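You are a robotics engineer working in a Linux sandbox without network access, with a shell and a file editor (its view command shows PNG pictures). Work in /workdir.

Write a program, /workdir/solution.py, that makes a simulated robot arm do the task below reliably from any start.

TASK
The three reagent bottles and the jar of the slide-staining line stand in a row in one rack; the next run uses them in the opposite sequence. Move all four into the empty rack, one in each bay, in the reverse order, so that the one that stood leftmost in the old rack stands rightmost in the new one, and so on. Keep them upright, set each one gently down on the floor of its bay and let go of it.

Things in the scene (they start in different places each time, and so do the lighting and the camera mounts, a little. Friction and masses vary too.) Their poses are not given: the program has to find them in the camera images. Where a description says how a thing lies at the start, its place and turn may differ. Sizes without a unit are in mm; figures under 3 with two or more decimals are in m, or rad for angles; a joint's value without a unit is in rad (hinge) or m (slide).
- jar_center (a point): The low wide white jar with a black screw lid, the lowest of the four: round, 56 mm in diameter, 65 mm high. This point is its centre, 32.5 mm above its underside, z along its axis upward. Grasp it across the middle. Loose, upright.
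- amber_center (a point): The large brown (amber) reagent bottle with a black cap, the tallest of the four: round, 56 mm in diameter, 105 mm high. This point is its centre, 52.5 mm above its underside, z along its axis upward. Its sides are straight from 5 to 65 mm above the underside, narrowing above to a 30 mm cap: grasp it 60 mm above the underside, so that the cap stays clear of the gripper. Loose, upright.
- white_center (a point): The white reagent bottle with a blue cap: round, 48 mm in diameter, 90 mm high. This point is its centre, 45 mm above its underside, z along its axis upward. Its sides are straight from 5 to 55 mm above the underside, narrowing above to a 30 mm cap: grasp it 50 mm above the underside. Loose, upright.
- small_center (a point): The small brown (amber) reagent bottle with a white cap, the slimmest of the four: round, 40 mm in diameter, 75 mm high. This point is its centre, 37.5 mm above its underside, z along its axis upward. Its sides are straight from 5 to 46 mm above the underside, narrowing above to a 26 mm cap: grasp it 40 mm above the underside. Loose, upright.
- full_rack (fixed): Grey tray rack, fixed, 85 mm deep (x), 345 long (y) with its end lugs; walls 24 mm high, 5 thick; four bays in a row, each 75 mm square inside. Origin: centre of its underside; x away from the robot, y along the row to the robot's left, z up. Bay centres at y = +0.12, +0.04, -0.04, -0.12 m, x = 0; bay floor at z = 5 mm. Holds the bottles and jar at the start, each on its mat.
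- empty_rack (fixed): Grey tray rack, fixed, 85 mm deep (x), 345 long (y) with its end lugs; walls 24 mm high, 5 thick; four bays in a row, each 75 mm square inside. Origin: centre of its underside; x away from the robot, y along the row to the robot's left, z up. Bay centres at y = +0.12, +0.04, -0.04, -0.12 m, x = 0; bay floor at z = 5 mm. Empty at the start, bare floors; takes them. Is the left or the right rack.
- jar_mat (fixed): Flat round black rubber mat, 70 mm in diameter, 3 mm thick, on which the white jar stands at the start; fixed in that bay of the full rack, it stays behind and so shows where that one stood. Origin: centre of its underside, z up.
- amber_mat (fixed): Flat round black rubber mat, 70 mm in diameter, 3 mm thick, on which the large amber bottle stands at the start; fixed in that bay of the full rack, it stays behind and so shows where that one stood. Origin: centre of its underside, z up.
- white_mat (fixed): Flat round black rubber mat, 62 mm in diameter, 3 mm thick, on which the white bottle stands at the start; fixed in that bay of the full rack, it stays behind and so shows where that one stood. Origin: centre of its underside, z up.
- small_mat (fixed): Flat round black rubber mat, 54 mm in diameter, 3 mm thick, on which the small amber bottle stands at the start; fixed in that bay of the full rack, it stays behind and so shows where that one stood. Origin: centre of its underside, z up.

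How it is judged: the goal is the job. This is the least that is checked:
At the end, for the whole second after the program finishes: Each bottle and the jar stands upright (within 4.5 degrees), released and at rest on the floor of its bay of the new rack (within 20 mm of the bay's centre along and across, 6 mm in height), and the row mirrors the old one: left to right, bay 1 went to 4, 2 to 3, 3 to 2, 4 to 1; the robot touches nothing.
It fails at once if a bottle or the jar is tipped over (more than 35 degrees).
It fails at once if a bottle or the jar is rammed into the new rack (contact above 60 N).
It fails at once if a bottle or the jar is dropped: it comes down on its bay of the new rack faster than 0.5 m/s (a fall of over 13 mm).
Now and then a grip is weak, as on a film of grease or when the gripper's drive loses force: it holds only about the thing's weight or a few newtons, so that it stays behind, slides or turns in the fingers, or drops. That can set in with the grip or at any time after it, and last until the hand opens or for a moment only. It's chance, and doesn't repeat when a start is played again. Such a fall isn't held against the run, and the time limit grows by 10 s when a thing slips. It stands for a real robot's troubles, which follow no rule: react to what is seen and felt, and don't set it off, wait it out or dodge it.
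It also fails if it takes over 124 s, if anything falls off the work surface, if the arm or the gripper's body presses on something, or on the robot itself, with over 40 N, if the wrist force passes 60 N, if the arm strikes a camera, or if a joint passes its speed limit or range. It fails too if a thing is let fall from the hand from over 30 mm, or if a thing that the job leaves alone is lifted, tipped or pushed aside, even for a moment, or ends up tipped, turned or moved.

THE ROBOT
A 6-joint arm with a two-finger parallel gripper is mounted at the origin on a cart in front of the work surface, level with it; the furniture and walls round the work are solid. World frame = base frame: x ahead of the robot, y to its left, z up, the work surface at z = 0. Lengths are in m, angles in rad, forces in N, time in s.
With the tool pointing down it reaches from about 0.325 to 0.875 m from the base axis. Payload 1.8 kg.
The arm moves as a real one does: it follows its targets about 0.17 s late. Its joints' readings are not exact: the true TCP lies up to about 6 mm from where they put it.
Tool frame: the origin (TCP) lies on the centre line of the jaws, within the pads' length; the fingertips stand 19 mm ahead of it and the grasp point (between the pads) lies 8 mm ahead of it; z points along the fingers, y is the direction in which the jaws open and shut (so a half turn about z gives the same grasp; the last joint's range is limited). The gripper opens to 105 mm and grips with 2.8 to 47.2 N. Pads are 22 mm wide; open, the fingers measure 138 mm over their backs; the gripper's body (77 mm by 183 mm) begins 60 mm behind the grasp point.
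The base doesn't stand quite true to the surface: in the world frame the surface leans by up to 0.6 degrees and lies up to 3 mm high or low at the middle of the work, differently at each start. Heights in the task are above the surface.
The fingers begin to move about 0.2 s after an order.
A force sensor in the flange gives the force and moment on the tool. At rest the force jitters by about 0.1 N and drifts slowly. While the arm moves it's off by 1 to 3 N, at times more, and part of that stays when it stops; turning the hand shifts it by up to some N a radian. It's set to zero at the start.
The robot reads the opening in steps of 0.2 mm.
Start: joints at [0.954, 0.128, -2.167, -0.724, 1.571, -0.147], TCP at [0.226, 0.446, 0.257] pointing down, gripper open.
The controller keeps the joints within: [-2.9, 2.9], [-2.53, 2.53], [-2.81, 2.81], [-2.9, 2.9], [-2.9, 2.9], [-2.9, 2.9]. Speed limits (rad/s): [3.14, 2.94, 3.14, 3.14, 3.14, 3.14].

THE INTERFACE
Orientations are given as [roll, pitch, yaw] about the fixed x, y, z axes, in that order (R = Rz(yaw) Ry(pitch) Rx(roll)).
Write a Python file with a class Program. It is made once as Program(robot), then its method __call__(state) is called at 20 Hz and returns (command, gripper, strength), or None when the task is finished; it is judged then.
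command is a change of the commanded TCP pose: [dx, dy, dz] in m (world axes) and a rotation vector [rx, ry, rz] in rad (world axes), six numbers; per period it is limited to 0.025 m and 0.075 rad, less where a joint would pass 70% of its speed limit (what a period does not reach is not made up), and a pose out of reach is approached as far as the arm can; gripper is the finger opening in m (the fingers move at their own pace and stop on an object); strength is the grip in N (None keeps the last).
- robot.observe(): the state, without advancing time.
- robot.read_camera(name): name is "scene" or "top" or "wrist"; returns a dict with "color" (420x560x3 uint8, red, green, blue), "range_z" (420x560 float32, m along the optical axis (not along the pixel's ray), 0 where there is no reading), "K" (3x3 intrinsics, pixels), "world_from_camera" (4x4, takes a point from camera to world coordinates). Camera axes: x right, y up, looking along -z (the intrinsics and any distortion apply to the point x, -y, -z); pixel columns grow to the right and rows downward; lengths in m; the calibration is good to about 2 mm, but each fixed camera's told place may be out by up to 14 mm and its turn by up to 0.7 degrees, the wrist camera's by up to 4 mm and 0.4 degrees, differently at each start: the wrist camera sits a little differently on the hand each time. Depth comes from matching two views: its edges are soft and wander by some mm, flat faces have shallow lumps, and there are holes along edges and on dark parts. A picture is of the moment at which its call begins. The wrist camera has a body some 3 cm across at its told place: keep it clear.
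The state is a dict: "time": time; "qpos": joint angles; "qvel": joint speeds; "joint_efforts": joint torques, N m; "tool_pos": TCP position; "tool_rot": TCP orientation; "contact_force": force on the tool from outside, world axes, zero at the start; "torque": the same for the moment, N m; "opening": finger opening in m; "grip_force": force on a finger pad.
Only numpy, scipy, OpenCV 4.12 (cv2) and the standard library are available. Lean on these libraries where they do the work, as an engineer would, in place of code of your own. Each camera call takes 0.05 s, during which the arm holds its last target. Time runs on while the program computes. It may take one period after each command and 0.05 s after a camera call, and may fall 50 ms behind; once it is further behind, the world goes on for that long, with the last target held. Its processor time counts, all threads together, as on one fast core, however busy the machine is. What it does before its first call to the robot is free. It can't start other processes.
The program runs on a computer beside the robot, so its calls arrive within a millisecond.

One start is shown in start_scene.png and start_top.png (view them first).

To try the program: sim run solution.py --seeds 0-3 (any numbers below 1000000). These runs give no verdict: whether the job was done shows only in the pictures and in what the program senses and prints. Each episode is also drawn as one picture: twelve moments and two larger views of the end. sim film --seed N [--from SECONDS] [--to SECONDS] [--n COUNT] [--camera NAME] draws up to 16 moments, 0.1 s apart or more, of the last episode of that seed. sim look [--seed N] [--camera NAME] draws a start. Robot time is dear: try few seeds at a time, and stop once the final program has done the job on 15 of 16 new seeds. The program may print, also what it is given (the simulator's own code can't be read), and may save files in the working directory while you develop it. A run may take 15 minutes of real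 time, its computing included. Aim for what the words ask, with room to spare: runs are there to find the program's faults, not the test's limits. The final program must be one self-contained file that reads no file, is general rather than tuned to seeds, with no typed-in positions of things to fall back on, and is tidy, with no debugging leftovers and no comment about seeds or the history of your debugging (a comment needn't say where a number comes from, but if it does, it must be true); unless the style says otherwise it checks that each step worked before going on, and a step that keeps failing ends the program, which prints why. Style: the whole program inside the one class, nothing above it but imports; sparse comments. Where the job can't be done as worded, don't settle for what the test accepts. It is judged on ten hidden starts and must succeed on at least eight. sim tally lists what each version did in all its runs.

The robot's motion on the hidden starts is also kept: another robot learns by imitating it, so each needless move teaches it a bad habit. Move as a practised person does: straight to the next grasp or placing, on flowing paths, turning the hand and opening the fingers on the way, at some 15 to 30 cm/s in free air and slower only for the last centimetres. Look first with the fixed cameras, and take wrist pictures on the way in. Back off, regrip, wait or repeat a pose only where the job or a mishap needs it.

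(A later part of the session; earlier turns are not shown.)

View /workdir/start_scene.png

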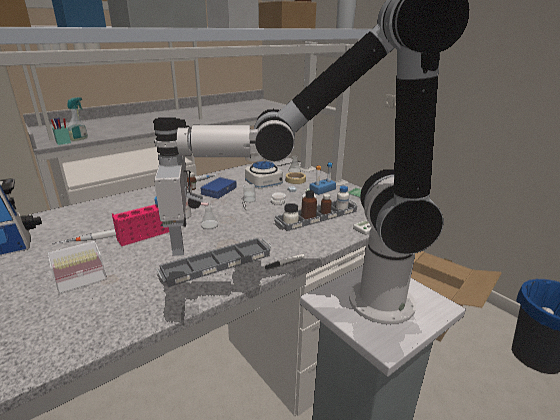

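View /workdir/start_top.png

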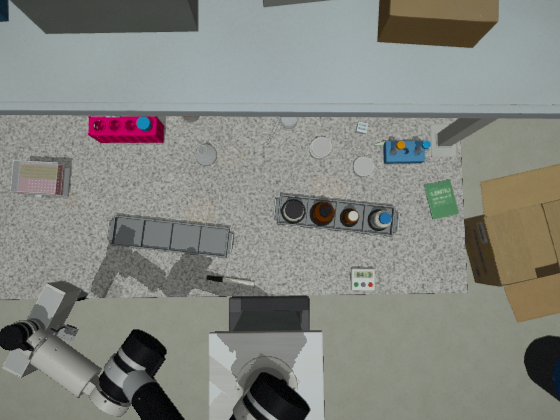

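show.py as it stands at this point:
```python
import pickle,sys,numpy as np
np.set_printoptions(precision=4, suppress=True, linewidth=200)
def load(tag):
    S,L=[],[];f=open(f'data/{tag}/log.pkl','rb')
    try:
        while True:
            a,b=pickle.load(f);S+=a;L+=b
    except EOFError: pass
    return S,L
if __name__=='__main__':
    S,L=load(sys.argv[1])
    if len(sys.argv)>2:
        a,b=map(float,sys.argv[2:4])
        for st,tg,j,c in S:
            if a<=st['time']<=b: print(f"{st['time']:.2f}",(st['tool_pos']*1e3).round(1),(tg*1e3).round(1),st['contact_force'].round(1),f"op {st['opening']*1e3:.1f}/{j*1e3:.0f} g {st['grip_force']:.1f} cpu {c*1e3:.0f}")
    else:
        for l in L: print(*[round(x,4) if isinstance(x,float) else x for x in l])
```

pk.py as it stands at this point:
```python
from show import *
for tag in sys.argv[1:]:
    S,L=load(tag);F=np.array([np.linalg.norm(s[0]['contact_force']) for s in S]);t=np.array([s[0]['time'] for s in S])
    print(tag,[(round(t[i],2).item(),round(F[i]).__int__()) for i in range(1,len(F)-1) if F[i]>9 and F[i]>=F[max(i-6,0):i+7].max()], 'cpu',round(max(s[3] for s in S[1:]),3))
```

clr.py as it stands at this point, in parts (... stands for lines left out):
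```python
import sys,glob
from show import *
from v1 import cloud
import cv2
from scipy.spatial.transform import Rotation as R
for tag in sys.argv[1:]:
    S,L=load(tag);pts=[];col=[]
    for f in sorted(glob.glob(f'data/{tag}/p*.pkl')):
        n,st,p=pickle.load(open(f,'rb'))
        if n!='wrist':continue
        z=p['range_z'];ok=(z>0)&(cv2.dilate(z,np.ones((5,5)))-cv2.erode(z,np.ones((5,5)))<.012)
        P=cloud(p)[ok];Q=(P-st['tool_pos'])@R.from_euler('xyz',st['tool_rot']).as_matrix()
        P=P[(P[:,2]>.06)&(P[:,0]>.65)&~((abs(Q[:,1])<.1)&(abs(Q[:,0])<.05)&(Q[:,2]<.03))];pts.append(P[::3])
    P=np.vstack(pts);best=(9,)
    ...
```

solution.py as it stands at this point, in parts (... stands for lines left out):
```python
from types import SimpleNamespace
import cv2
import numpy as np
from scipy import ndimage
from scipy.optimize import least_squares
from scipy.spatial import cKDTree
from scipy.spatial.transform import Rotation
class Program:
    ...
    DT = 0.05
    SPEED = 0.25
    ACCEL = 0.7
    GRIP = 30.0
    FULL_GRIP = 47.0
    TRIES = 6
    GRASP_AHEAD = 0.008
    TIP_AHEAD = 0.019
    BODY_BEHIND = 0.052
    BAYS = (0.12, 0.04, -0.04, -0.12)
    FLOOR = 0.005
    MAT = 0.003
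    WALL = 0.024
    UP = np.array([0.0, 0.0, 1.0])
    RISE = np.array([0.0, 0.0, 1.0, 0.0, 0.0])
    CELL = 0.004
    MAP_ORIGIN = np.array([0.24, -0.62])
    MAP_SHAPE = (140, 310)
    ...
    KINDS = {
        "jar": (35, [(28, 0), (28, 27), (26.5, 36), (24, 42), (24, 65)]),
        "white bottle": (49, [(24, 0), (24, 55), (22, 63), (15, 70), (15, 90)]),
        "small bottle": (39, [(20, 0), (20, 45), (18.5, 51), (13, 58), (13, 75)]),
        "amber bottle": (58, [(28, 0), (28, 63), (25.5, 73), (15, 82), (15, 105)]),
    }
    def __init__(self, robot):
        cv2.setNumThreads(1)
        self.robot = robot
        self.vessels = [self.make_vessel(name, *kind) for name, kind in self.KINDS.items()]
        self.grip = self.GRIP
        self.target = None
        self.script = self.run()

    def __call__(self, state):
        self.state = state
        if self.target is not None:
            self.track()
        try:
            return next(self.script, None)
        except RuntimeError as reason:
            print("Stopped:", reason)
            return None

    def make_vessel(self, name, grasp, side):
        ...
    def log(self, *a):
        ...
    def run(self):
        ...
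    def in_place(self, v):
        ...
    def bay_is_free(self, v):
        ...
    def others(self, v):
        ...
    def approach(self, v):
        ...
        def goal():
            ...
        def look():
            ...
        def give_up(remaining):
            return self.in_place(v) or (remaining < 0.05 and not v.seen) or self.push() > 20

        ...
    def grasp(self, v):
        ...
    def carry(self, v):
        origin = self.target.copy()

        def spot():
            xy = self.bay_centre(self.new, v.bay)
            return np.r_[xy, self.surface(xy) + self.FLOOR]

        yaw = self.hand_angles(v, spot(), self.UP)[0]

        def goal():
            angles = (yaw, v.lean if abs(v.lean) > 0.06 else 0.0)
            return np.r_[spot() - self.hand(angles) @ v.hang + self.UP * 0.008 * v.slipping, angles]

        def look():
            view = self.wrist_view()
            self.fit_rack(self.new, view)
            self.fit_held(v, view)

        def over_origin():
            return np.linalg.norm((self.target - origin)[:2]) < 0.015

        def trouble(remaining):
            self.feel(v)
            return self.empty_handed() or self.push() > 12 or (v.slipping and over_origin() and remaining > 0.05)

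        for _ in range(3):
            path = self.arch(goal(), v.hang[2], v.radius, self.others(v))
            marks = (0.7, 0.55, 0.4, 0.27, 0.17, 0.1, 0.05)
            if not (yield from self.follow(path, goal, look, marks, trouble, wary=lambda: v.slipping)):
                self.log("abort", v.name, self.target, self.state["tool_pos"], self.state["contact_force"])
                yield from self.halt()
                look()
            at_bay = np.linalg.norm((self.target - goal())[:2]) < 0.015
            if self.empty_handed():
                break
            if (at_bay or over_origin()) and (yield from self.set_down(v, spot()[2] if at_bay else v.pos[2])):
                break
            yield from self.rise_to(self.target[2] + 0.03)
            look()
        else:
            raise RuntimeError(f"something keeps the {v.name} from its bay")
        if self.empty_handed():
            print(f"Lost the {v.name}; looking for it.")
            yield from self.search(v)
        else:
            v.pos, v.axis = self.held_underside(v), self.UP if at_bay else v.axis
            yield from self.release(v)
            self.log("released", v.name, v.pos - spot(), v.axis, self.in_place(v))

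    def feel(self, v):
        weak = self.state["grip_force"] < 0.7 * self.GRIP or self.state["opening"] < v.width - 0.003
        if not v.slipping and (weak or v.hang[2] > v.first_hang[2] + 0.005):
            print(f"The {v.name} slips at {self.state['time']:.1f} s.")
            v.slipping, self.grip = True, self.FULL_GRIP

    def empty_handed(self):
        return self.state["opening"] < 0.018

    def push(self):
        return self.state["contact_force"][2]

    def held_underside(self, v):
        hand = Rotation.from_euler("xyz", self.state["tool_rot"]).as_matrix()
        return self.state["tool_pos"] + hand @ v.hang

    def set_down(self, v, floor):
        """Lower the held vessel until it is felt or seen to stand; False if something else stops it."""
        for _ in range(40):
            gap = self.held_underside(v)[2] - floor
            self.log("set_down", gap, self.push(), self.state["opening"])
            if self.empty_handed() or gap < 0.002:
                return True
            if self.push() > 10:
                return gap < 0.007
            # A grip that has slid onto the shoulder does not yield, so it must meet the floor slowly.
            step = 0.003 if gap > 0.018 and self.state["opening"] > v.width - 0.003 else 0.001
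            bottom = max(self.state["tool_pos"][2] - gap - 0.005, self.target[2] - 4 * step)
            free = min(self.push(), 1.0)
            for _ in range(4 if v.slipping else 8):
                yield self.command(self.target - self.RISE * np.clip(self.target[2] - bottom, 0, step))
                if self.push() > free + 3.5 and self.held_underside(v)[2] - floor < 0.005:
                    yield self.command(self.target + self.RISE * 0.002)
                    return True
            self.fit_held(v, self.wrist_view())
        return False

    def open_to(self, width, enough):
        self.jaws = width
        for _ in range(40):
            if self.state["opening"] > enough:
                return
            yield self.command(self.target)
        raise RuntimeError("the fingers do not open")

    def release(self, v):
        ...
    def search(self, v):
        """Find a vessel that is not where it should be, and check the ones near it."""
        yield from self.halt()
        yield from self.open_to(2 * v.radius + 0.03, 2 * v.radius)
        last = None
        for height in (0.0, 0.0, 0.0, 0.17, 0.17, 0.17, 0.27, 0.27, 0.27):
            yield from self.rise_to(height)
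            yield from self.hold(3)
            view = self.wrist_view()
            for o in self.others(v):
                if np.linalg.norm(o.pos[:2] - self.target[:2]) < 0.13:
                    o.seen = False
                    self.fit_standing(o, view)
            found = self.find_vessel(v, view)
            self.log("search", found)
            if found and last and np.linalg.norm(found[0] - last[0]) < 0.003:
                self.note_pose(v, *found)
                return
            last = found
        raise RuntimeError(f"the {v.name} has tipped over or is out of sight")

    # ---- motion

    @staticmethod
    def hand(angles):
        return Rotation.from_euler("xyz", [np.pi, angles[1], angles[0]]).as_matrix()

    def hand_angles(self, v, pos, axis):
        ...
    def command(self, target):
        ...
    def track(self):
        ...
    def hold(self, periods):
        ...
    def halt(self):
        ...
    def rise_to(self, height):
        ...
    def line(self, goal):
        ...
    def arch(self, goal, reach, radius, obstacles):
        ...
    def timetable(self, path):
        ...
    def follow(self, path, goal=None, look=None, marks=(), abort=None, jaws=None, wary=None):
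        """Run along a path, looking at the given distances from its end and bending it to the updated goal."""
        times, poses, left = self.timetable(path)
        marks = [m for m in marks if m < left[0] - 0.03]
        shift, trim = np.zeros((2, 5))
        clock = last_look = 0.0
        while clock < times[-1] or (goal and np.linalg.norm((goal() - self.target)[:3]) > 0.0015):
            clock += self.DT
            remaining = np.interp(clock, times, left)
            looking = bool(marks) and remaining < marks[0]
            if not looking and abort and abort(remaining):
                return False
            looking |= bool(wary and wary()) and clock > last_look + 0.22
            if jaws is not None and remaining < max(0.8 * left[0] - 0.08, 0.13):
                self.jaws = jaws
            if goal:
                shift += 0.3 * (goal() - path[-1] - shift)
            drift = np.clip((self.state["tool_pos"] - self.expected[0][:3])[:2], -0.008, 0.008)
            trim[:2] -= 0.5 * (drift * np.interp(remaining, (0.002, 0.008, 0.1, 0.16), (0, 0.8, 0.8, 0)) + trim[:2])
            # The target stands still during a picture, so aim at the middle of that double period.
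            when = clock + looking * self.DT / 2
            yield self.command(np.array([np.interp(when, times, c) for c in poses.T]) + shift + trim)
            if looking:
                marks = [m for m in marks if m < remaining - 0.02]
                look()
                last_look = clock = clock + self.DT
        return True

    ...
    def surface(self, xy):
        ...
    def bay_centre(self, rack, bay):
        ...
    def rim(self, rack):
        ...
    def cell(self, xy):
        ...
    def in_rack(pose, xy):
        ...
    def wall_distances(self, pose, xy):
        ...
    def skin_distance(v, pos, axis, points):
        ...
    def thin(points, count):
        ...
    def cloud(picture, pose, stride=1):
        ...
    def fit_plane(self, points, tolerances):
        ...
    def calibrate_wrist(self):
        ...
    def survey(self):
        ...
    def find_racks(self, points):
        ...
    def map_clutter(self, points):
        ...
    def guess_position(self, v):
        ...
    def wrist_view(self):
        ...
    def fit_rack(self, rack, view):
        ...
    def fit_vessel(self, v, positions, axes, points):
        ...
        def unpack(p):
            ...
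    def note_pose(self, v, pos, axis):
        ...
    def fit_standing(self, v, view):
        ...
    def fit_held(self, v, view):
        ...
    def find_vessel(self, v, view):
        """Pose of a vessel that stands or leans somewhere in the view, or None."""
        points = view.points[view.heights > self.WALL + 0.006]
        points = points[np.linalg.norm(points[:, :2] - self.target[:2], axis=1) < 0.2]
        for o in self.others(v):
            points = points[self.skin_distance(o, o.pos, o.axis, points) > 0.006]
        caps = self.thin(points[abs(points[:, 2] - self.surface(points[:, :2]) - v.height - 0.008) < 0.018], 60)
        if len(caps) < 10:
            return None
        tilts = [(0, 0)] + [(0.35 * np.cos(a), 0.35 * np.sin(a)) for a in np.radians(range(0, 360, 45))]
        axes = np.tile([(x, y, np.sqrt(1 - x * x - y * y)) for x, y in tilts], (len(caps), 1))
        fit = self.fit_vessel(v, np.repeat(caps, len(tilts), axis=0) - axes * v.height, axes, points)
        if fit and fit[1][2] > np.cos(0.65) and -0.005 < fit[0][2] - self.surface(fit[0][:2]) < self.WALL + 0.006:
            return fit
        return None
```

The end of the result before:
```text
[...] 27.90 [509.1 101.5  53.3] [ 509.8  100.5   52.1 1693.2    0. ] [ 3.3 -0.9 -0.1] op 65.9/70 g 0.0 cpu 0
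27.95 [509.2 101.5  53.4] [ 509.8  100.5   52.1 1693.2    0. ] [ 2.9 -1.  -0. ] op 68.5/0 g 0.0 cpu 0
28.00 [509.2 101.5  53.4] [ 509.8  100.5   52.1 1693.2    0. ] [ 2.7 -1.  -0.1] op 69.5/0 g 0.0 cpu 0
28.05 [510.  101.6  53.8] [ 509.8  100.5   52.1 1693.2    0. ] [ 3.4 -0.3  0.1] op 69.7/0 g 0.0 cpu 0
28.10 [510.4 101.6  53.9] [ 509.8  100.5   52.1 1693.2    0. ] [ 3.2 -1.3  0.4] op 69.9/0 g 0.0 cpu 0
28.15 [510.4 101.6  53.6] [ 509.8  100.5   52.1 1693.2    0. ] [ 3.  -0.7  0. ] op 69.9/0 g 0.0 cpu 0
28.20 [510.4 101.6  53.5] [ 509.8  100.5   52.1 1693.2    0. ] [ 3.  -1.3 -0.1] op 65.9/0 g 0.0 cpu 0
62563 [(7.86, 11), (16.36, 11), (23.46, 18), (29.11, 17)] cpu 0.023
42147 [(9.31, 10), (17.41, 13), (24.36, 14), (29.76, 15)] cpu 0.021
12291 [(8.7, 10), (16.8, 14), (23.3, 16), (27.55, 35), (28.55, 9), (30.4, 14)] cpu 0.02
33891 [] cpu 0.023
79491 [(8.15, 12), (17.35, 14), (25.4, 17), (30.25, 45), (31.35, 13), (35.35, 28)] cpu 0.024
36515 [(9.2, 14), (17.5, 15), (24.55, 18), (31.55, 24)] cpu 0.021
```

```bash
cd /workdir; python3 - <<'E'
s=open('solution.py').read()
a=s.index("    def set_down(");b=s.index("    def open_to(")
s=s[:a]+'''    def set_down(self, v, floor):
        """Lower the held vessel until it is felt or seen to stand; False if something else stops it."""
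        def gap():
            return self.held_underside(v)[2] - floor

        self.grip = self.GRIP
        for _ in range(40):
            self.log("set_down", gap(), self.push(), self.state["opening"])
            if self.empty_handed() or gap() < 0.001:
                return True
            free = min(self.push(), 1.0)
            # A grip that has slid onto the shoulder does not yield, so it must come down slowly.
            fastest = 0.0025 if self.state["opening"] > v.width - 0.003 else 0.001
            for _ in range(5 if v.slipping else 12):
                if self.push() > free + (2.5 if gap() < 0.003 else 8):
                    landed = gap() < 0.007
                    yield self.command(self.target + self.RISE * max(self.state["tool_pos"][2] - self.target[2] - 0.0015, 0))
                    return landed
                ahead = self.target[2] - self.state["tool_pos"][2] + gap() + 0.002
                yield self.command(self.target - self.RISE * np.clip(0.4 * ahead, 0.00015, fastest))
            self.fit_held(v, self.wrist_view())
        return False

'''+s[b:]
s=s.replace('''            return self.empty_handed() or self.push() > 12 or (v.slipping and over_origin() and remaining > 0.05)
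''','''            if over_origin() and remaining > 0.05:
                return v.slipping
            return self.empty_handed() or self.push() > 12
''')
s=s.replace('''                yield from self.halt()
                look()
''','''                yield from self.halt()
                look()
                if over_origin() and self.grip_is_sound(v):
                    v.slipping = False
                    continue
''')
s=s.replace("        for _ in range(3):\n            path = self.arch","        for _ in range(5):\n            path = self.arch")
a=s.index("    def feel(");b=s.index("    def empty_handed(")
s=s[:a]+'''    def grip_is_sound(self, v):
        return (self.state["grip_force"] > 0.7 * self.GRIP and self.state["opening"] > v.width - 0.003
                and v.hang[2] < v.first_hang[2] + 0.005)

'''+s[b:]
s=s.replace('''            self.feel(v)
''','''            if not v.slipping and not self.grip_is_sound(v):
                print(f"The {v.name} slips at {self.state['time']:.1f} s.")
                v.slipping, self.grip = True, self.FULL_GRIP
''')
open('solution.py','w').write(s)
E
cat > inj.sh <<'E'
#!/bin/bash
# $1: list of (carry number, horizontal travel, extra opening, ticks)
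./mk.sh; sed 's/^class Program(Base)/class Logged(Base)/' dev.py > inj.py
cat >> inj.py <<P

class Program(Logged):
    plan=$1
    n_=0; at=None; left=0
    def carry(s,v):
        s.n_+=1; s.at=(s.target.copy(),v); s.todo=[p for p in s.plan if p[0]==s.n_]
        yield from super().carry(v)
        s.at=None
    def __call__(s,st):
        out=super().__call__(st)
        if out is None: return out
        if s.at and s.todo and np.linalg.norm((s.target-s.at[0])[:2])>s.todo[0][1]:
            _,_,e,s.left=s.todo.pop(0); s.w=s.at[1].width+e; print('INJECT',s.at[1].name,round(st['time'],2),st['tool_pos'])
        if s.left>0:
            s.left-=1; return out[0],s.w,out[2]
        return out
P
E
chmod +x inj.sh; ./inj.sh "[(1,.15,.002,1),(2,.1,.003,2),(4,.08,.012,8)]"; sim run inj.py --seeds 4,9,12 2>&1
```

```text
seed 4: ran (19.35 s, 0.1 s of it while the program computed)
  peaks (forces smoothed over 0.04 s; joint_speed as a share of its limit): {'wrist_N': 3.19, 'joint_speed': 0.31}
  printed:
    tag 62563
    INJECT small bottle 4.65 [0.5789 0.2218 0.1962]
    The small bottle slips at 4.9 s.
    INJECT white bottle 13.9 [0.5793 0.1916 0.2109]
    The white bottle slips at 14.2 s.
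    Lost the white bottle; looking for it.
    Stopped: the white bottle has tipped over or is out of sight
seed 9: ran (11.55 s, 0.1 s of it while the program computed)
  peaks (forces smoothed over 0.04 s; joint_speed as a share of its limit): {'wrist_N': 3.8, 'joint_speed': 0.3}
  printed:
    tag 33891
    INJECT amber bottle 5.9 [ 0.5602 -0.1344  0.2035]
    The amber bottle slips at 6.2 s.
    Lost the amber bottle; looking for it.
    Stopped: the amber bottle has tipped over or is out of sight
seed 12: ran (26.3 s, 0.1 s of it while the program computed)
  peaks (forces smoothed over 0.04 s; joint_speed as a share of its limit): {'wrist_N': 10.36, 'joint_speed': 0.31}
  printed:
    tag 21091
    INJECT small bottle 6.15 [ 0.4409 -0.219   0.2029]
    The small bottle slips at 6.5 s.
    The white bottle slips at 17.4 s.
    INJECT white bottle 19.9 [ 0.4503 -0.1973  0.2039]
    The white bottle slips at 20.2 s.
    Lost the white bottle; looking for it.
    Stopped: the white bottle has tipped over or is out of sight
seed 4 drawn, picture: /workdir/pics/film_25_4.png
seed 9 drawn, picture: /workdir/pics/film_25_9.png
seed 12 drawn, picture: /workdir/pics/film_25_12.png
3 run
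```

```bash
cd /workdir; cat > wp.py <<'E'
import sys,glob,pickle,cv2,numpy as np
rows=[]
for a in sys.argv[1:]:
    tag,*ts=a.split(',');P=[pickle.load(open(f,'rb')) for f in sorted(glob.glob(f'data/{tag}/p*.pkl'))];r=[]
    for t in ts:
        n,st,p=min(P,key=lambda x:abs(x[1]['time']-float(t)));im=p['color'][...,::-1].copy();cv2.putText(im,f"{tag} {st['time']:.2f}",(5,410),0,.7,(0,255,0),2);r.append(im)
    rows.append(np.hstack(r))
cv2.imwrite('a.png',np.vstack(rows))
E
python3 wp.py 62563,5.3,14.7,19 33891,6.3,6.8,11 21091,6.8,20.7,26; python3 show.py 62563 | awk '$1>4.5&&$1<9 || $1>14' | cut -c1-140 | grep -v rack; python3 show.py 62563 4.7 5.4; python3 show.py 33891 6.0 6.8
```

View /workdir/a.png

```text
4.9 fit small bottle 387 0.9566 5 [-0.0021  0.0001  0.0513] [ 0.026   0.0059 -0.9996]
5.2 fit small bottle 342 0.9683 5 [-0.0024  0.0005  0.0579] [ 0.034  -0.0006 -0.9994]
5.5 fit small bottle 339 0.9651 5 [-0.0024  0.0003  0.058 ] [ 0.0354  0.0018 -0.9994]
5.8 fit small bottle 396 0.9676 5 [-0.0022  0.0003  0.058 ] [ 0.0316  0.0025 -0.9995]
6.0 fit small bottle 336 0.9619 5 [-0.0022  0.0003  0.0581] [ 0.0311  0.0023 -0.9995]
6.3 fit small bottle 338 0.9796 5 [-0.0024  0.0006  0.0579] [ 0.0368 -0.0007 -0.9993]
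6.4 fit small bottle 342 0.9597 5 [-0.0022  0.0006  0.0579] [ 0.0296 -0.0036 -0.9996]
6.7 fit small bottle 340 0.9739 5 [-0.0025  0.0003  0.0579] [ 0.0378  0.0024 -0.9993]
6.9 fit small bottle 344 0.9599 5 [-0.0025  0.0005  0.058 ] [ 0.0372 -0.     -0.9993]
7.2 fit small bottle 347 0.9716 5 [-0.0021  0.0002  0.058 ] [ 0.0293  0.0042 -0.9996]
7.5 fit small bottle 345 0.9886 5 [-0.0023  0.0001  0.058 ] [ 0.0315  0.0042 -0.9995]
7.5 set_down 0.0159 -0.3647 0.037
7.8 fit small bottle 392 0.9622 5 [-0.0023  0.      0.058 ] [ 0.0343  0.0067 -0.9994]
7.8 set_down 0.0058 -0.4121 0.0374
8.1 fit small bottle 388 0.972 5 [-0.0014  0.0006  0.058 ] [ 0.0143 -0.0012 -0.9999]
8.1 set_down -0.0003 0.9936 0.0374
8.45 fit small bottle 353 0.9804 4 [ 0.3974 -0.3423  0.0066] [0.0161 0.0061 0.9999]
8.45 released small bottle [ 0.0015  0.0011 -0.0005] [0. 0. 1.] True
8.45 angles white bottle (np.float64(-3.5999999999999996), (np.float64(1.408521023277901), np.float64(0.0))) 1.4085
8.45 pick white bottle [0.5938 0.2375 0.0667 1.4085 0.    ]
14.2 fit white bottle 354 0.9387 5 [-0.002  -0.0007  0.0996] [ 0.0142  0.0114 -0.9998]
14.45 abort white bottle [0.5145 0.0214 0.2177 1.4214 0.    ] [0.5332 0.0635 0.2074] [ 1.4265 -2.0235  0.762 ]
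15.55 fit jar 299 0.9375 5 [0.5692 0.0796 0.0085] [0.0091 0.0011 1.    ]
15.55 search None
15.75 fit jar 306 0.9486 3 [0.5691 0.0795 0.0084] [0.0114 0.0029 0.9999]
15.75 search None
15.95 fit jar 303 0.9351 4 [0.5691 0.0796 0.0084] [ 0.0114 -0.0008  0.9999]
15.95 search None
16.15 fit jar 311 0.9652 4 [0.5692 0.0801 0.0085] [ 0.0087 -0.0093  0.9999]
16.15 search None
16.35 fit jar 314 0.9436 3 [0.5687 0.0797 0.0085] [ 0.0093 -0.0042  0.9999]
16.35 search None
16.55 fit jar 308 0.9585 4 [0.5685 0.0795 0.0085] [ 0.0194 -0.0025  0.9998]
16.55 search None
17.6 fit jar 335 0.9382 5 [0.5691 0.08   0.0089] [ 0.0152 -0.0018  0.9999]
17.6 search None
17.8 fit jar 332 0.9585 3 [0.5688 0.08   0.0087] [0.0153 0.0014 0.9999]
17.8 search None
18.0 fit jar 348 0.9292 4 [0.5694 0.0808 0.0089] [ 0.0159 -0.0033  0.9999]
18.0 search None
4.70 [575.  209.9 195.8] [555.1 159.3 186.8 850.3   0. ] [ 0.3  1.  -0.2] op 38.0/0 g 30.0 cpu 1
4.75 [571.1 198.1 195. ] [551.2 147.6 185.5 864.1   0. ] [0.6 0.6 0.1] op 38.0/0 g 30.0 cpu 0
4.80 [567.2 186.3 193.8] [547.3 135.8 184.3 878.5   0. ] [0.1 0.6 0.4] op 38.0/0 g 30.0 cpu 0
4.85 [563.3 174.5 192.5] [541.4 118.1 182.4 901.1   0. ] [0.5 1.6 0.7] op 38.0/0 g 30.0 cpu 0
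4.90 [559.4 162.6 191.2] [535.7 100.5 183.4 924.9   0. ] [ 0.6  1.5 -0.3] op 39.2/0 g 0.0 cpu 16
5.00 [551.2 138.  188.3] [531.9  88.8 184.2 941.3   0. ] [-0.4  0.8 -0.8] op 37.0/0 g 47.0 cpu 0
5.05 [547.7 127.2 187.4] [528.   77.1 184.4 958.1   0. ] [ 0.3  2.2 -1.5] op 37.0/0 g 47.0 cpu 0
5.10 [543.9 115.9 186.9] [524.2  65.4 184.2 975.3   0. ] [ 0.3  2.1 -1.5] op 37.0/0 g 47.0 cpu 0
5.15 [540.  104.1 186.8] [ 518.4   47.7  183.  1001.6    0. ] [-0.1  2.5 -0.8] op 37.0/0 g 47.0 cpu 0
5.20 [536.2  92.1 187.3] [ 512.5   30.2  183.5 1028.4    0. ] [-0.1  0.9 -1.4] op 37.0/0 g 47.0 cpu 17
5.30 [528.4  67.4 187.7] [ 508.5   18.5  183.9 1046.5    0. ] [-0.3  0.6 -0.6] op 37.0/0 g 47.0 cpu 0
5.35 [524.9  56.5 187.6] [ 504.6    6.8  183.8 1064.7    0. ] [-0.7  0.6 -0.9] op 37.0/0 g 47.0 cpu 0
5.40 [521.   45.2 187.4] [ 500.7   -5.   183.4 1083.     0. ] [-0.2  0.9 -1. ] op 37.0/0 g 47.0 cpu 0
6.00 [ 557.1 -107.8  200.6] [ 552.   -49.   191.8 1687.     0. ] [-0.   2.2 -1.6] op 53.9/0 g 30.0 cpu 0
6.05 [556.5 -96.4 199.7] [ 551.1  -36.6  190.3 1688.6    0. ] [ 0.9  1.5 -1.9] op 53.9/0 g 30.0 cpu 0
6.10 [556.  -84.5 198.6] [ 550.3  -24.2  188.9 1690.3    0. ] [ 0.4  1.2 -1.9] op 53.9/0 g 30.0 cpu 0
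6.15 [555.3 -72.  197.1] [ 549.4  -11.8  187.4 1692.     0. ] [ 0.  1. -2.] op 53.9/0 g 30.0 cpu 0
6.20 [554.7 -59.4 195.6] [ 548.1    6.8  187.6 1694.7    0. ] [-0.1  2.  -1.4] op 55.1/0 g 0.0 cpu 0
6.25 [554.1 -46.8 194.3] [ 547.1   25.3  196.4 1697.4    0. ] [ 0.   1.7 -0.4] op 51.5/0 g 0.0 cpu 21
6.35 [552.6 -20.8 191.8] [ 546.5   37.7  202.6 1699.3    0. ] [-0.5  2.3 -0.6] op 35.2/0 g 0.0 cpu 0
6.40 [551.9  -9.3 191.7] [ 545.8   50.   206.5 1701.3    0. ] [-1.   1.3 -2.2] op 25.9/0 g 0.0 cpu 0
6.45 [552.    2.5 194.7] [ 544.6   68.6  208.1 1704.2    0. ] [0.4 1.  0.2] op 16.3/0 g 0.0 cpu 0
6.50 [550.3  15.1 197.7] [ 544.6   68.6  208.1 1704.2    0. ] [1.6 2.5 0.2] op 7.0/0 g 0.0 cpu 20
6.60 [547.   41.3 205. ] [ 544.6   68.6  208.1 1704.2    0. ] [-0.4  3.  -0.5] op 0.8/0 g 0.0 cpu 0
6.65 [546.6  50.9 208. ] [ 544.6   68.6  208.1 1704.2    0. ] [-0.6  3.8  0.2] op 0.4/0 g 0.0 cpu 0
6.70 [546.2  57.2 209.5] [ 544.6   68.6  208.1 1704.2    0. ] [ 0.3  2.2 -0.1] op 0.4/0 g 0.0 cpu 0
6.75 [545.8  60.9 209.6] [ 544.6   68.6  208.1 1704.2    0. ] [ 0.   2.1 -0.9] op 0.4/0 g 0.0 cpu 15
```

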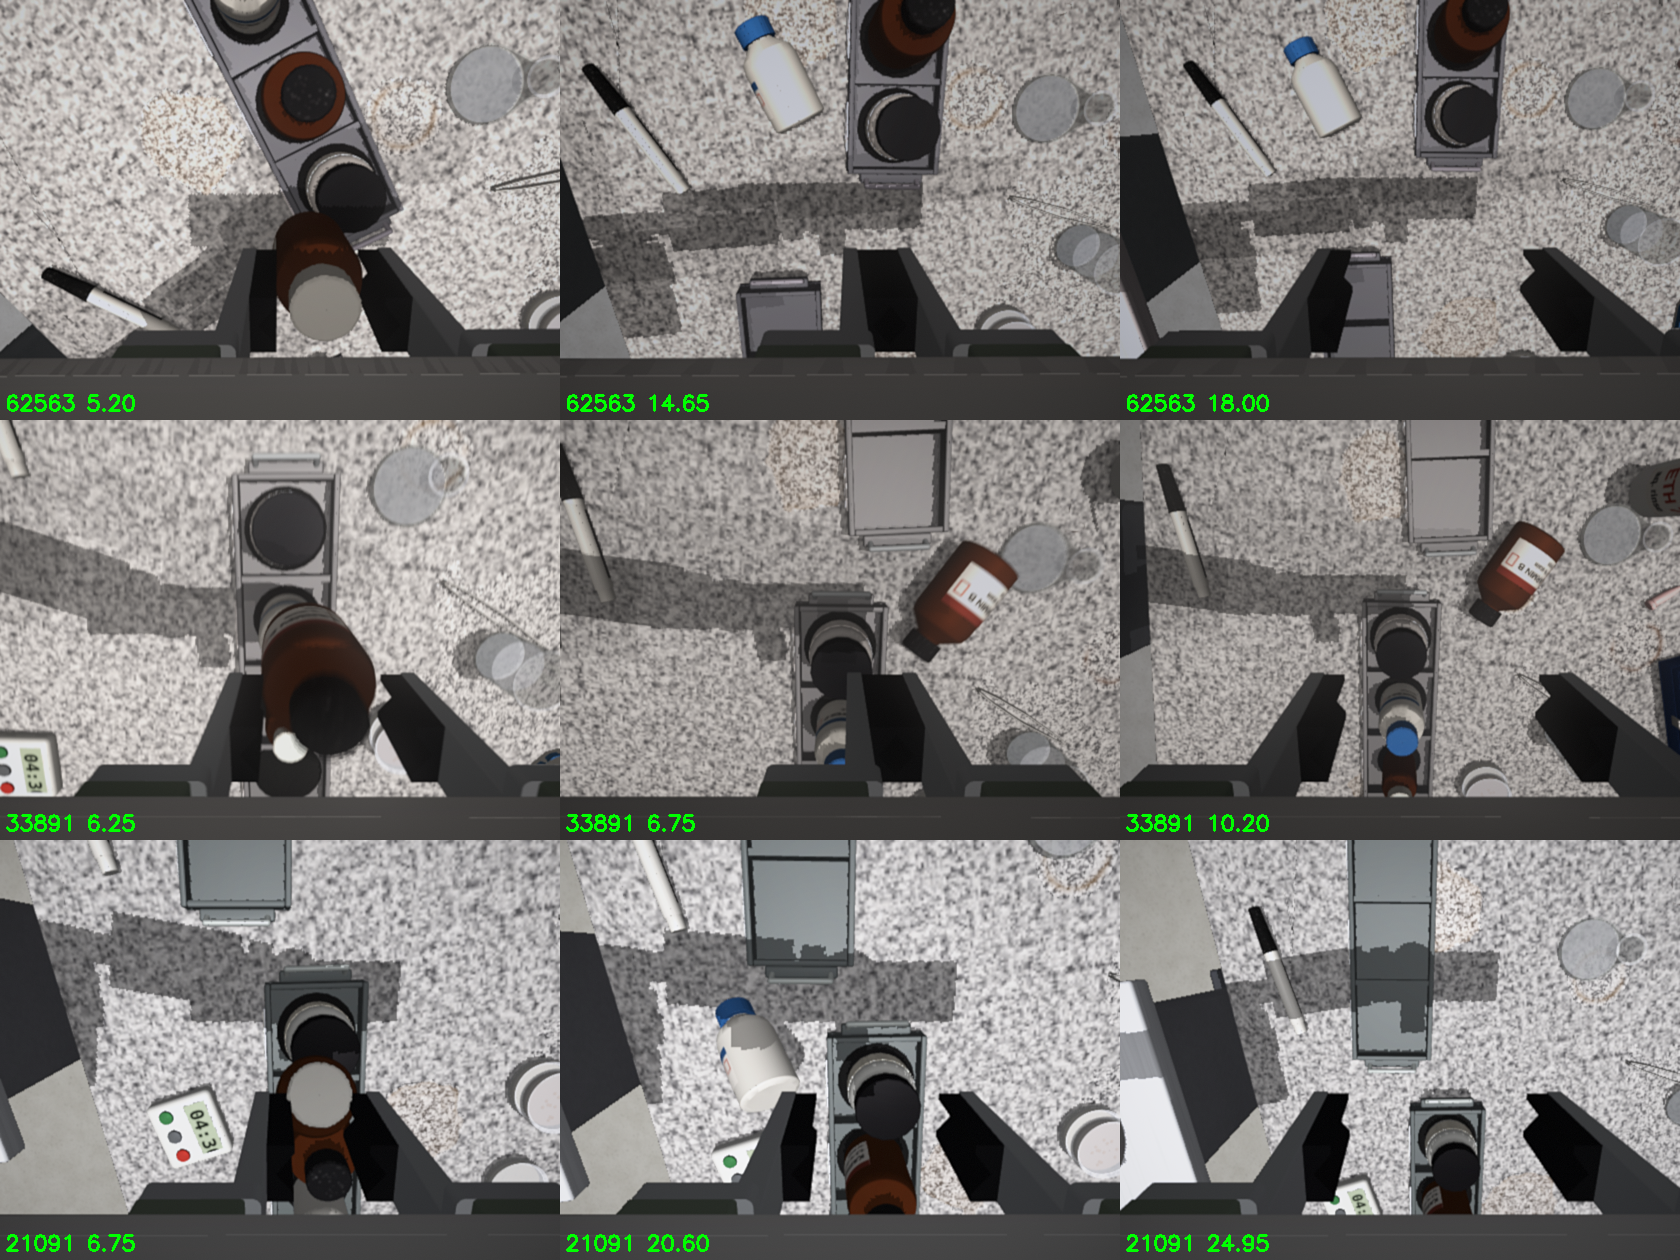

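```bash
cd /workdir; sed -i 's/s.n_+=1; s.at=(s.target.copy(),v); s.todo=\[p for p in s.plan if p\[0\]==s.n_\]/n=1+sum(s.in_place(o) for o in s.vessels); s.at=(s.target.copy(),v); s.todo=[p for p in s.plan if p[0]==n]; s.plan=[p for p in s.plan if p[0]!=n]/; s/np.linalg.norm((s.target-s.at\[0\])\[:2\])>s.todo\[0\]\[1\]/(np.linalg.norm((s.target-s.at[0])[:3])>s.todo[0][1] if s.todo[0][1]>0 else np.linalg.norm(s.target[:2]-s.bay_centre(s.new,s.at[1].bay))<-s.todo[0][1])/' inj.sh; ./inj.sh "[(1,.008,.012,5),(2,-.012,.012,6),(4,.06,.012,8)]"; sim run inj.py --seeds 7,9,12 2>&1
```

```text
seed 7: ran (38.4 s, 0.1 s of it while the program computed)
  peaks (forces smoothed over 0.04 s; joint_speed as a share of its limit): {'wrist_N': 30.24, 'joint_speed': 0.37}
  printed:
    tag 64195
    INJECT white bottle 5.1 [ 0.3843 -0.3379  0.0626]
    The white bottle slips at 5.3 s.
    INJECT jar 18.95 [0.5634 0.1647 0.1466]
    The jar slips at 19.2 s.
    Lost the jar; looking for it.
    INJECT amber bottle 31.7 [ 0.4081 -0.1004  0.0938]
    The amber bottle slips at 31.9 s.
    Lost the amber bottle; looking for it.
    Stopped: the amber bottle has tipped over or is out of sight
seed 9: ran (37.14 s, 0.09 s of it while the program computed)
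  peaks (forces smoothed over 0.04 s; joint_speed as a share of its limit): {'wrist_N': 8.48, 'joint_speed': 0.3}
  printed:
    tag 33891
    INJECT amber bottle 4.84 [ 0.5639 -0.2133  0.0723]
    The amber bottle slips at 5.1 s.
    INJECT jar 29.94 [0.5348 0.022  0.0698]
    The jar slips at 30.2 s.
    Lost the jar; looking for it.
    Stopped: the jar has tipped over or is out of sight
seed 12: ran (36.05 s, 0.1 s of it while the program computed)
  peaks (forces smoothed over 0.04 s; joint_speed as a share of its limit): {'wrist_N': 12.32, 'joint_speed': 0.31}
  printed:
    tag 21091
    INJECT small bottle 5.0 [ 0.4374 -0.3059  0.0566]
    The small bottle slips at 5.0 s.
    INJECT white bottle 17.75 [0.4469 0.1774 0.1289]
    The white bottle slips at 18.0 s.
    INJECT jar 28.9 [ 0.4673 -0.0729  0.0746]
    The jar slips at 29.1 s.
    Lost the jar; looking for it.
    Stopped: the jar has tipped over or is out of sight
seed 7 drawn, picture: /workdir/pics/film_28_7.png
seed 9 drawn, picture: /workdir/pics/film_28_9.png
seed 12 drawn, picture: /workdir/pics/film_28_12.png
3 run
```

```bash
cd /workdir; python3 wp.py 64195,19.9,32.6,37 33891,30.4,31,35 21091,18.4,29.9,34; python3 show.py 64195 | awk '$1>19&&$1<22 || $1>31.8' | cut -c1-140 | grep -v rack|head -60; python3 show.py 33891 | awk '$1>30' | cut -c1-140 | grep -v rack|head -20;python3 show.py 21091 | awk '$1>17.9&&$1<21||$1>29' | cut -c1-140 | grep -v rack|head -40; python3 pk.py 64195 33891 21091
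```

View /workdir/a.png

```text
19.1 fit jar 382 0.9793 5 [0.0006 0.0005 0.0444] [-0.0104 -0.0044 -0.9999]
19.3 abort jar [0.5782 0.2192 0.0709 1.7066 0.    ] [0.5784 0.2112 0.0902] [-8.0188  2.1948 12.335 ]
19.55 fit jar 394 0.9799 11 [ 0.0054 -0.002   0.077 ] [ 0.0504  0.3735 -0.9263]
19.55 set_down 0.0089 -0.25 0.0625
19.85 fit jar 395 0.9775 7 [ 0.0049 -0.0001  0.0848] [ 0.0144 -0.004  -0.9999]
19.85 set_down 0.0003 0.0677 0.0082
20.8 fit white bottle 382 0.9561 4 [0.5722 0.297  0.0063] [-0.0068 -0.0108  0.9999]
20.8 fit jar 379 0.9766 5 [0.5822 0.2185 0.0057] [ 0.0007 -0.0003  1.    ]
20.8 search (array([0.5822, 0.2185, 0.0057]), array([ 0.0007, -0.0003,  1.    ]))
21.0 fit white bottle 391 0.9571 4 [0.5719 0.297  0.0062] [-0.0053 -0.0108  0.9999]
21.0 fit jar 364 0.9756 9 [0.5824 0.2181 0.0056] [-0.004   0.0049  1.    ]
21.0 search (array([0.5824, 0.2181, 0.0056]), array([-0.004 ,  0.0049,  1.    ]))
21.0 angles small bottle (np.float64(-3.5999999999999996), (np.float64(1.4700790118798677), np.float64(0.0))) 1.4701
21.0 pick small bottle [ 0.4013 -0.1791  0.0536  1.4701  0.    ]
32.05 fit amber bottle 370 0.984 9 [-0.009  -0.0096  0.1119] [ 0.0541  0.0766 -0.9956]
32.15 fit amber bottle 351 0.2978 15 [ 0.0304 -0.0134  0.0594] [-0.4563  0.0574 -0.888 ]
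32.75 abort amber bottle [0.6077 0.0725 0.1522 1.7065 0.    ] [0.5917 0.051  0.1725] [0.1096 1.4294 0.7531]
33.9 fit small bottle 270 0.9855 4 [0.5913 0.1377 0.005 ] [ 0.0142 -0.0015  0.9999]
33.9 fit amber bottle 377 0.4921 15 [0.6982 0.115  0.0324] [-0.0124 -0.0328  0.9994]
33.9 search None
34.1 fit small bottle 399 0.9777 3 [0.5916 0.1376 0.0051] [ 0.0076 -0.0001  1.    ]
34.1 fit amber bottle 339 0.3634 11 [0.7053 0.1146 0.0338] [-0.0893 -0.185   0.9787]
34.1 search None
34.3 fit small bottle 271 0.971 4 [0.5919 0.1378 0.005 ] [-0.0003 -0.0071  1.    ]
34.3 fit amber bottle 366 0.3423 15 [0.7047 0.1152 0.0334] [-0.1078 -0.0149  0.9941]
34.3 search None
34.95 fit small bottle 350 0.9831 4 [0.5915 0.1381 0.0051] [ 0.0174 -0.014   0.9998]
34.95 fit amber bottle 284 0.4187 13 [0.7006 0.112  0.0333] [ 0.0163 -0.0526  0.9985]
34.95 search None
35.15 fit small bottle 353 0.9581 3 [0.592  0.1375 0.005 ] [ 0.0031 -0.0032  1.    ]
35.15 fit amber bottle 265 0.4111 15 [0.7016 0.116  0.0346] [-0.0431 -0.0559  0.9975]
35.15 search None
35.35 fit small bottle 350 0.9718 3 [0.592  0.1376 0.005 ] [ 0.0031 -0.003   1.    ]
35.35 fit amber bottle 273 0.4245 13 [0.6998 0.1145 0.0349] [ 0.0387 -0.1411  0.9892]
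35.35 search None
36.65 fit small bottle 368 0.9517 4 [0.5931 0.1378 0.0049] [-0.0054 -0.0089  0.9999]
36.65 fit amber bottle 303 0.5325 8 [0.7837 0.221  0.0027] [-0.1856 -0.174   0.9671]
36.65 search None
36.85 fit small bottle 358 0.9559 3 [0.5929 0.1372 0.0048] [0.0006 0.0024 1.    ]
36.85 fit amber bottle 303 0.5682 14 [0.7833 0.2175 0.0035] [-0.1646 -0.1336  0.9773]
36.85 search None
37.05 fit small bottle 352 0.944 3 [0.5935 0.1374 0.0046] [-0.0105 -0.0021  0.9999]
37.05 fit amber bottle 301 0.5359 9 [0.7853 0.2171 0.0029] [-0.2032 -0.1316  0.9703]
37.05 search None
30.2917 fit jar 364 0.9783 7 [-0.015  -0.0028  0.0828] [ 0.1594  0.1513 -0.9755]
30.4917 fit jar 334 0.4543 8 [-0.0123  0.0028  0.051 ] [ 0.1215 -0.0937 -0.9882]
30.7917 fit jar 135 0.7286 14 [-0.0467 -0.0039  0.0608] [ 0.8293  0.0628 -0.5553]
30.9417 abort jar [ 0.563   0.177   0.0959  1.7454 -0.1574] [0.561  0.1756 0.1035] [ 0.4185  1.4381 -0.4259]
32.0917 fit white bottle 337 0.9795 5 [0.5492 0.2542 0.0004] [ 0.0221 -0.0063  0.9997]
32.0917 fit jar 364 0.5312 10 [0.599  0.1574 0.0365] [ 0.4538 -0.3016  0.8385]
32.0917 search None
32.2917 fit white bottle 336 0.9648 4 [0.5497 0.2542 0.0005] [ 0.0187 -0.007   0.9998]
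32.2917 fit jar 324 0.6474 15 [0.6214 0.1373 0.0288] [-0.2115  0.827   0.5209]
32.2917 search None
32.4917 fit white bottle 338 0.9621 4 [0.5498 0.2541 0.0004] [ 0.0137 -0.0057  0.9999]
32.4917 fit jar 324 0.3131 8 [0.6137 0.1552 0.0302] [ 0.3684 -0.0105  0.9296]
32.4917 search None
33.6917 fit white bottle 332 0.9555 5 [0.549  0.2547 0.001 ] [ 0.0327 -0.0045  0.9995]
33.6917 fit jar 315 0.5406 8 [ 0.6285  0.0914 -0.0102] [0.0349 0.4482 0.8932]
33.6917 search None
33.8917 fit white bottle 329 0.9671 5 [0.549  0.2548 0.0008] [ 0.0282 -0.0026  0.9996]
33.8917 fit jar 396 0.5511 15 [ 0.6289  0.0959 -0.0128] [0.0228 0.3559 0.9342]
33.8917 search None
34.0917 fit white bottle 332 0.9703 4 [0.5504 0.254  0.0008] [0.0114 0.0089 0.9999]
18.1 fit white bottle 364 0.5583 15 [ 0.0178 -0.0009  0.0598] [-0.3192 -0.1693 -0.9325]
18.4 fit white bottle 352 0.9832 12 [-0.0145  0.0057  0.0716] [ 0.0118 -0.0046 -0.9999]
18.5 abort white bottle [0.4446 0.2418 0.0724 1.4204 0.    ] [0.4469 0.238  0.0721] [-3.189  -1.0285 16.0305]
18.75 fit white bottle 354 0.9749 10 [-0.0151  0.0003  0.0696] [ 0.0162  0.0036 -0.9999]
18.75 set_down 0.0 9.578 0.0424
19.15 fit white bottle 391 0.9722 4 [0.4457 0.2245 0.0025] [0.0125 0.009  0.9999]
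19.15 released white bottle [ 0.0005 -0.0115 -0.    ] [0. 0. 1.] True
19.15 angles amber bottle (np.float64(-3.5999999999999996), (np.float64(1.4447504475034472), np.float64(0.0))) 1.4448
19.15 pick amber bottle [ 0.4544 -0.1486  0.0737  1.4448  0.    ]
20.9 fit amber bottle 262 0.9663 6 [ 0.4541 -0.1496  0.0104] [-0.022  -0.0012  0.9998]
29.25 fit jar 366 0.9811 14 [-0.0119  0.0035  0.0838] [ 0.03    0.3255 -0.9451]
29.45 fit jar 343 0.3534 15 [-0.0248  0.0173  0.0658] [ 0.1112 -0.746  -0.6566]
29.9 abort jar [0.4175 0.0929 0.0989 1.4161 0.    ] [0.4193 0.0907 0.1095] [-0.34   -0.7992  0.0007]
30.1 fit jar 180 0.6 12 [0.019  0.0015 0.0546] [ 0.0488 -0.0065 -0.9988]
31.05 fit amber bottle 366 0.9353 4 [0.4349 0.1602 0.0034] [ 0.0008 -0.0078  1.    ]
31.05 search None
31.25 fit amber bottle 361 0.9645 4 [0.4347 0.1598 0.0034] [ 0.0037 -0.0034  1.    ]
31.25 search None
31.45 fit amber bottle 369 0.9439 3 [0.4347 0.1603 0.0035] [ 0.0035 -0.0085  1.    ]
31.45 search None
32.6 fit amber bottle 400 0.921 3 [0.4351 0.1596 0.0036] [-0.0017 -0.001   1.    ]
32.6 fit jar 202 0.7101 15 [0.5587 0.0604 0.0484] [ 0.2932 -0.9552  0.0404]
32.6 search None
32.8 fit amber bottle 400 0.9284 3 [0.4354 0.1597 0.0036] [-0.0064  0.0022  1.    ]
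32.8 fit jar 378 0.6084 15 [0.5617 0.0408 0.0462] [ 0.4424 -0.7137  0.543 ]
32.8 search None
33.0 fit amber bottle 399 0.9233 3 [0.4346 0.1598 0.0035] [0.0042 0.0012 1.    ]
33.0 fit jar 242 0.413 9 [0.5663 0.0355 0.0356] [0.1818 0.0752 0.9804]
33.0 search None
34.3 fit amber bottle 270 0.8982 3 [0.435  0.1599 0.0034] [0.0009 0.0045 1.    ]
34.3 fit jar 228 0.6524 10 [ 0.6349  0.0383 -0.0063] [-0.5045  0.1012  0.8574]
34.3 search None
34.5 fit amber bottle 269 0.9088 3 [0.4354 0.1601 0.0034] [-0.0028 -0.0004  1.    ]
34.5 fit jar 220 0.6533 11 [ 0.6359  0.0373 -0.0058] [-0.5209  0.088   0.8491]
34.5 search None
34.7 fit amber bottle 392 0.9194 3 [0.4352 0.1601 0.0034] [0.0017 0.0003 1.    ]
34.7 fit jar 237 0.6364 11 [ 0.6335  0.0389 -0.007 ] [-0.4829  0.0884  0.8712]
34.7 search None
64195 [(19.4, 24), (20.0, 32)] cpu 0.047
33891 [(5.54, 10)] cpu 0.047
21091 [(18.5, 16)] cpu 0.025
```

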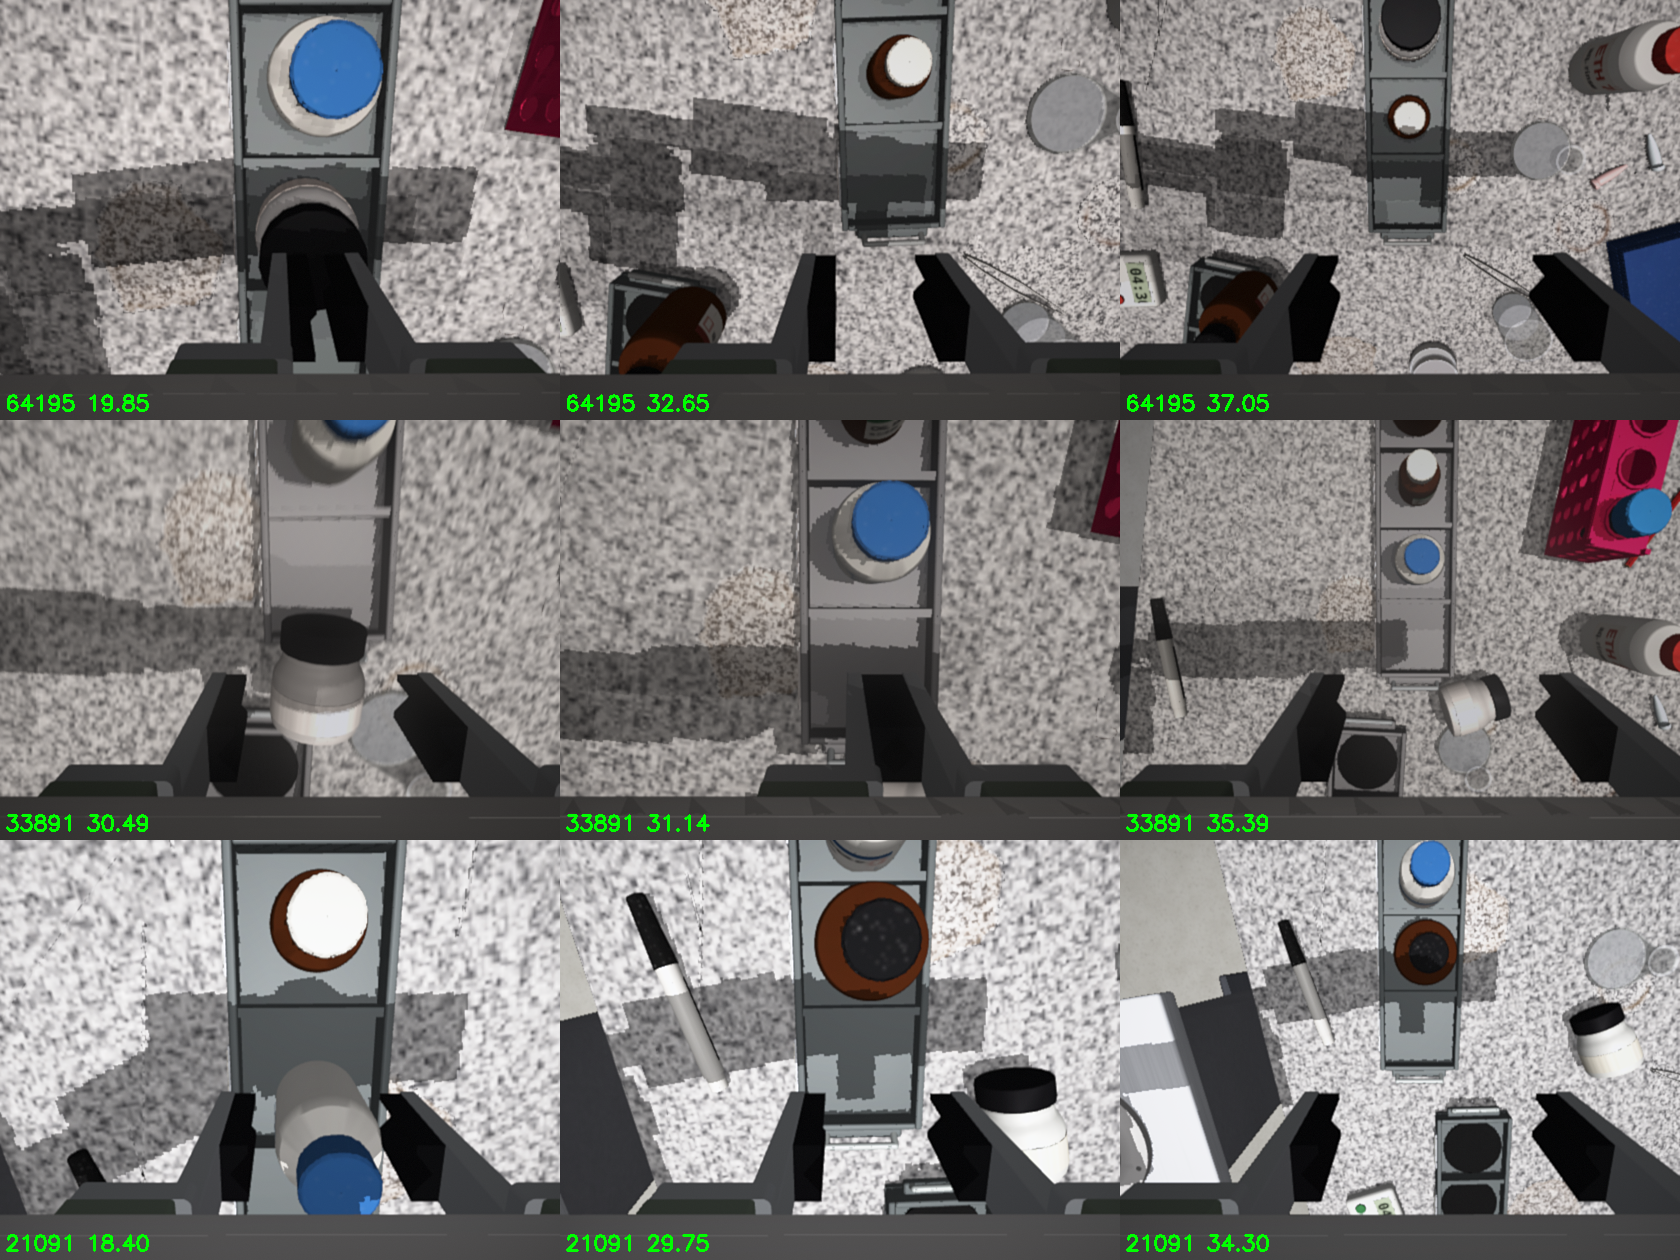

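```bash
cd /workdir; python3 - <<'E'
s=open('solution.py').read()
def rep(a,b):
    global s
    assert s.count(a)==1,a
    s=s.replace(a,b)
rep("if not looking and abort and abort(remaining):","if abort and abort(remaining):")
rep('''            looking = bool(marks) and remaining < marks[0]
            if abort and abort(remaining):
                return False
            looking |= bool(wary and wary()) and clock > last_look + 0.22
''','''            if abort and abort(remaining):
                return False
            looking = bool((marks and remaining < marks[0]) or (wary and wary() and clock > last_look + 0.22))
''')
rep("remaining < 0.05 and not v.seen","remaining < 0.045 and not v.seen")
rep('''        self.state = state
        if self.target''','''        self.state = state
        self.slack = 0 if state["grip_force"] > 0.3 else self.slack + 1
        if self.target''')
rep("        self.target = None\n","        self.slack = 0\n        self.target = None\n")
rep('''return self.state["opening"] < 0.018''','''return self.state["opening"] < 0.018 or self.slack > 1''')
rep("        origin = self.target.copy()\n","        origin, old_floor = self.target.copy(), v.pos[2]\n")
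rep("spot()[2] if at_bay else v.pos[2]","spot()[2] if at_bay else old_floor")
rep('''            if not v.slipping and not self.grip''','''            if not self.slack:
                v.pos = self.held_underside(v)
            if not v.slipping and not self.grip''')
rep('''                if self.push() > free + (2.5''','''                if self.empty_handed():
                    return True
                if self.push() > free + (2.5''')
rep("            if self.empty_handed() or gap() < 0.001:","            if gap() < 0.001:")
rep('''                    yield self.command(self.target + self.RISE * max(self.state["tool_pos"][2] - self.target[2] - 0.0015, 0))
''','''                    relief = max(self.state["tool_pos"][2] - self.target[2] - 0.0015, 0)
                    yield self.command(self.target + self.RISE * relief)
''')
a=s.index("        last = None\n        for height");b=s.index("    # ---- motion")
s=s[:a]+'''        for vantage in range(2):
            if vantage:
                yield from self.rise_to(0.16)
                yield from self.follow(self.line(np.r_[v.pos[:2], max(self.target[2], 0.23), self.target[3:]]))
            last = None
            for _ in range(5):
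                yield from self.hold(3)
                view = self.wrist_view()
                for o in self.others(v):
                    if np.linalg.norm(o.pos[:2] - v.pos[:2]) < 0.11:
                        o.seen = False
                        self.fit_standing(o, view)
                found = self.find_vessel(v, view)
                self.log("search", found)
                if found and last and np.linalg.norm(found[0] - last[0]) < 0.003:
                    self.note_pose(v, *found)
                    return
                if not found and not last and not vantage:
                    break
                last = found
        raise RuntimeError(f"the {v.name} has tipped over or is out of sight")

'''+s[b:]
rep("points[:, :2] - self.target[:2], axis=1) < 0.2]","points[:, :2] - v.pos[:2], axis=1) < 0.15]")
open('solution.py','w').write(s)
E
./mk.sh; sed 's/^class Program(Base)/class Logged(Base)/' dev.py > inj.py; cat >> inj.py <<'P'

class Program(Logged):
    done=False; off=None; left=0
    def bay_centre(s,r,b):
        c=super().bay_centre(r,b)
        return c+s.off if s.off is not None and r is s.new else c
    def carry(s,v):
        if not s.done:
            s.v=v; k=int(s.tag)%2; s.off=np.array([0,1.] if k else [-1.,0])*(.0375-v.radius+.007)
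        yield from super().carry(v)
    def __call__(s,st):
        out=super().__call__(st)
        if out is None: return out
        if s.off is not None and np.linalg.norm(s.target[:2]-s.bay_centre(s.new,s.v.bay))<.01 and s.held_underside(s.v)[2]<.07:
            print('INJECT',s.v.name,s.off,st['time']); s.o=s.off; s.left=8; s.done=True; s.cnt=2
            s.off=None if False else s.off
        if s.done and s.off is not None: s.pending=True
        if s.left>0:
            s.left-=1
            if s.left==3: s.off=None
            s.v_=s.v; 
            if s.off is not None: s.v=type(s.v)(**{**vars(s.v)}); s.v.hang=np.array([0,0,-1.])
            return out[0],.09,out[2]
        if s.done and sum(s.in_place(o) for o in s.vessels)>=1 and st['time']>12 and s.jaws==0: return None
        return out
P
sim run inj.py --seeds 9,12,5 2>&1
```

```text
seed 9: ran (16.15 s, 0.1 s of it while the program computed)
  peaks (forces smoothed over 0.04 s; joint_speed as a share of its limit): {'wrist_N': 3.8, 'joint_speed': 0.3}
  printed:
    tag 33891
    INJECT amber bottle [0.     0.0165] 7.9
    The amber bottle slips at 8.2 s.
    Lost the amber bottle; looking for it.
seed 12: ran (13.7 s, 0.1 s of it while the program computed)
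  peaks (forces smoothed over 0.04 s; joint_speed as a share of its limit): {'wrist_N': 3.53, 'joint_speed': 0.31}
  printed:
    tag 21091
    INJECT small bottle [0.     0.0245] 8.35
    The small bottle slips at 8.6 s.
    Lost the small bottle; looking for it.
    Stopped: the small bottle has tipped over or is out of sight
seed 5: ran (14.6 s, 0.1 s of it while the program computed)
  peaks (forces smoothed over 0.04 s; joint_speed as a share of its limit): {'wrist_N': 34.38, 'joint_speed': 0.4}
  printed:
    tag 42147
    INJECT jar [0.     0.0165] 8.45
    The jar slips at 8.7 s.
    Lost the jar; looking for it.
seed 5 drawn, picture: /workdir/pics/film_31_5.png
seed 9 drawn, picture: /workdir/pics/film_31_9.png
seed 12 drawn, picture: /workdir/pics/film_31_12.png
3 run
```

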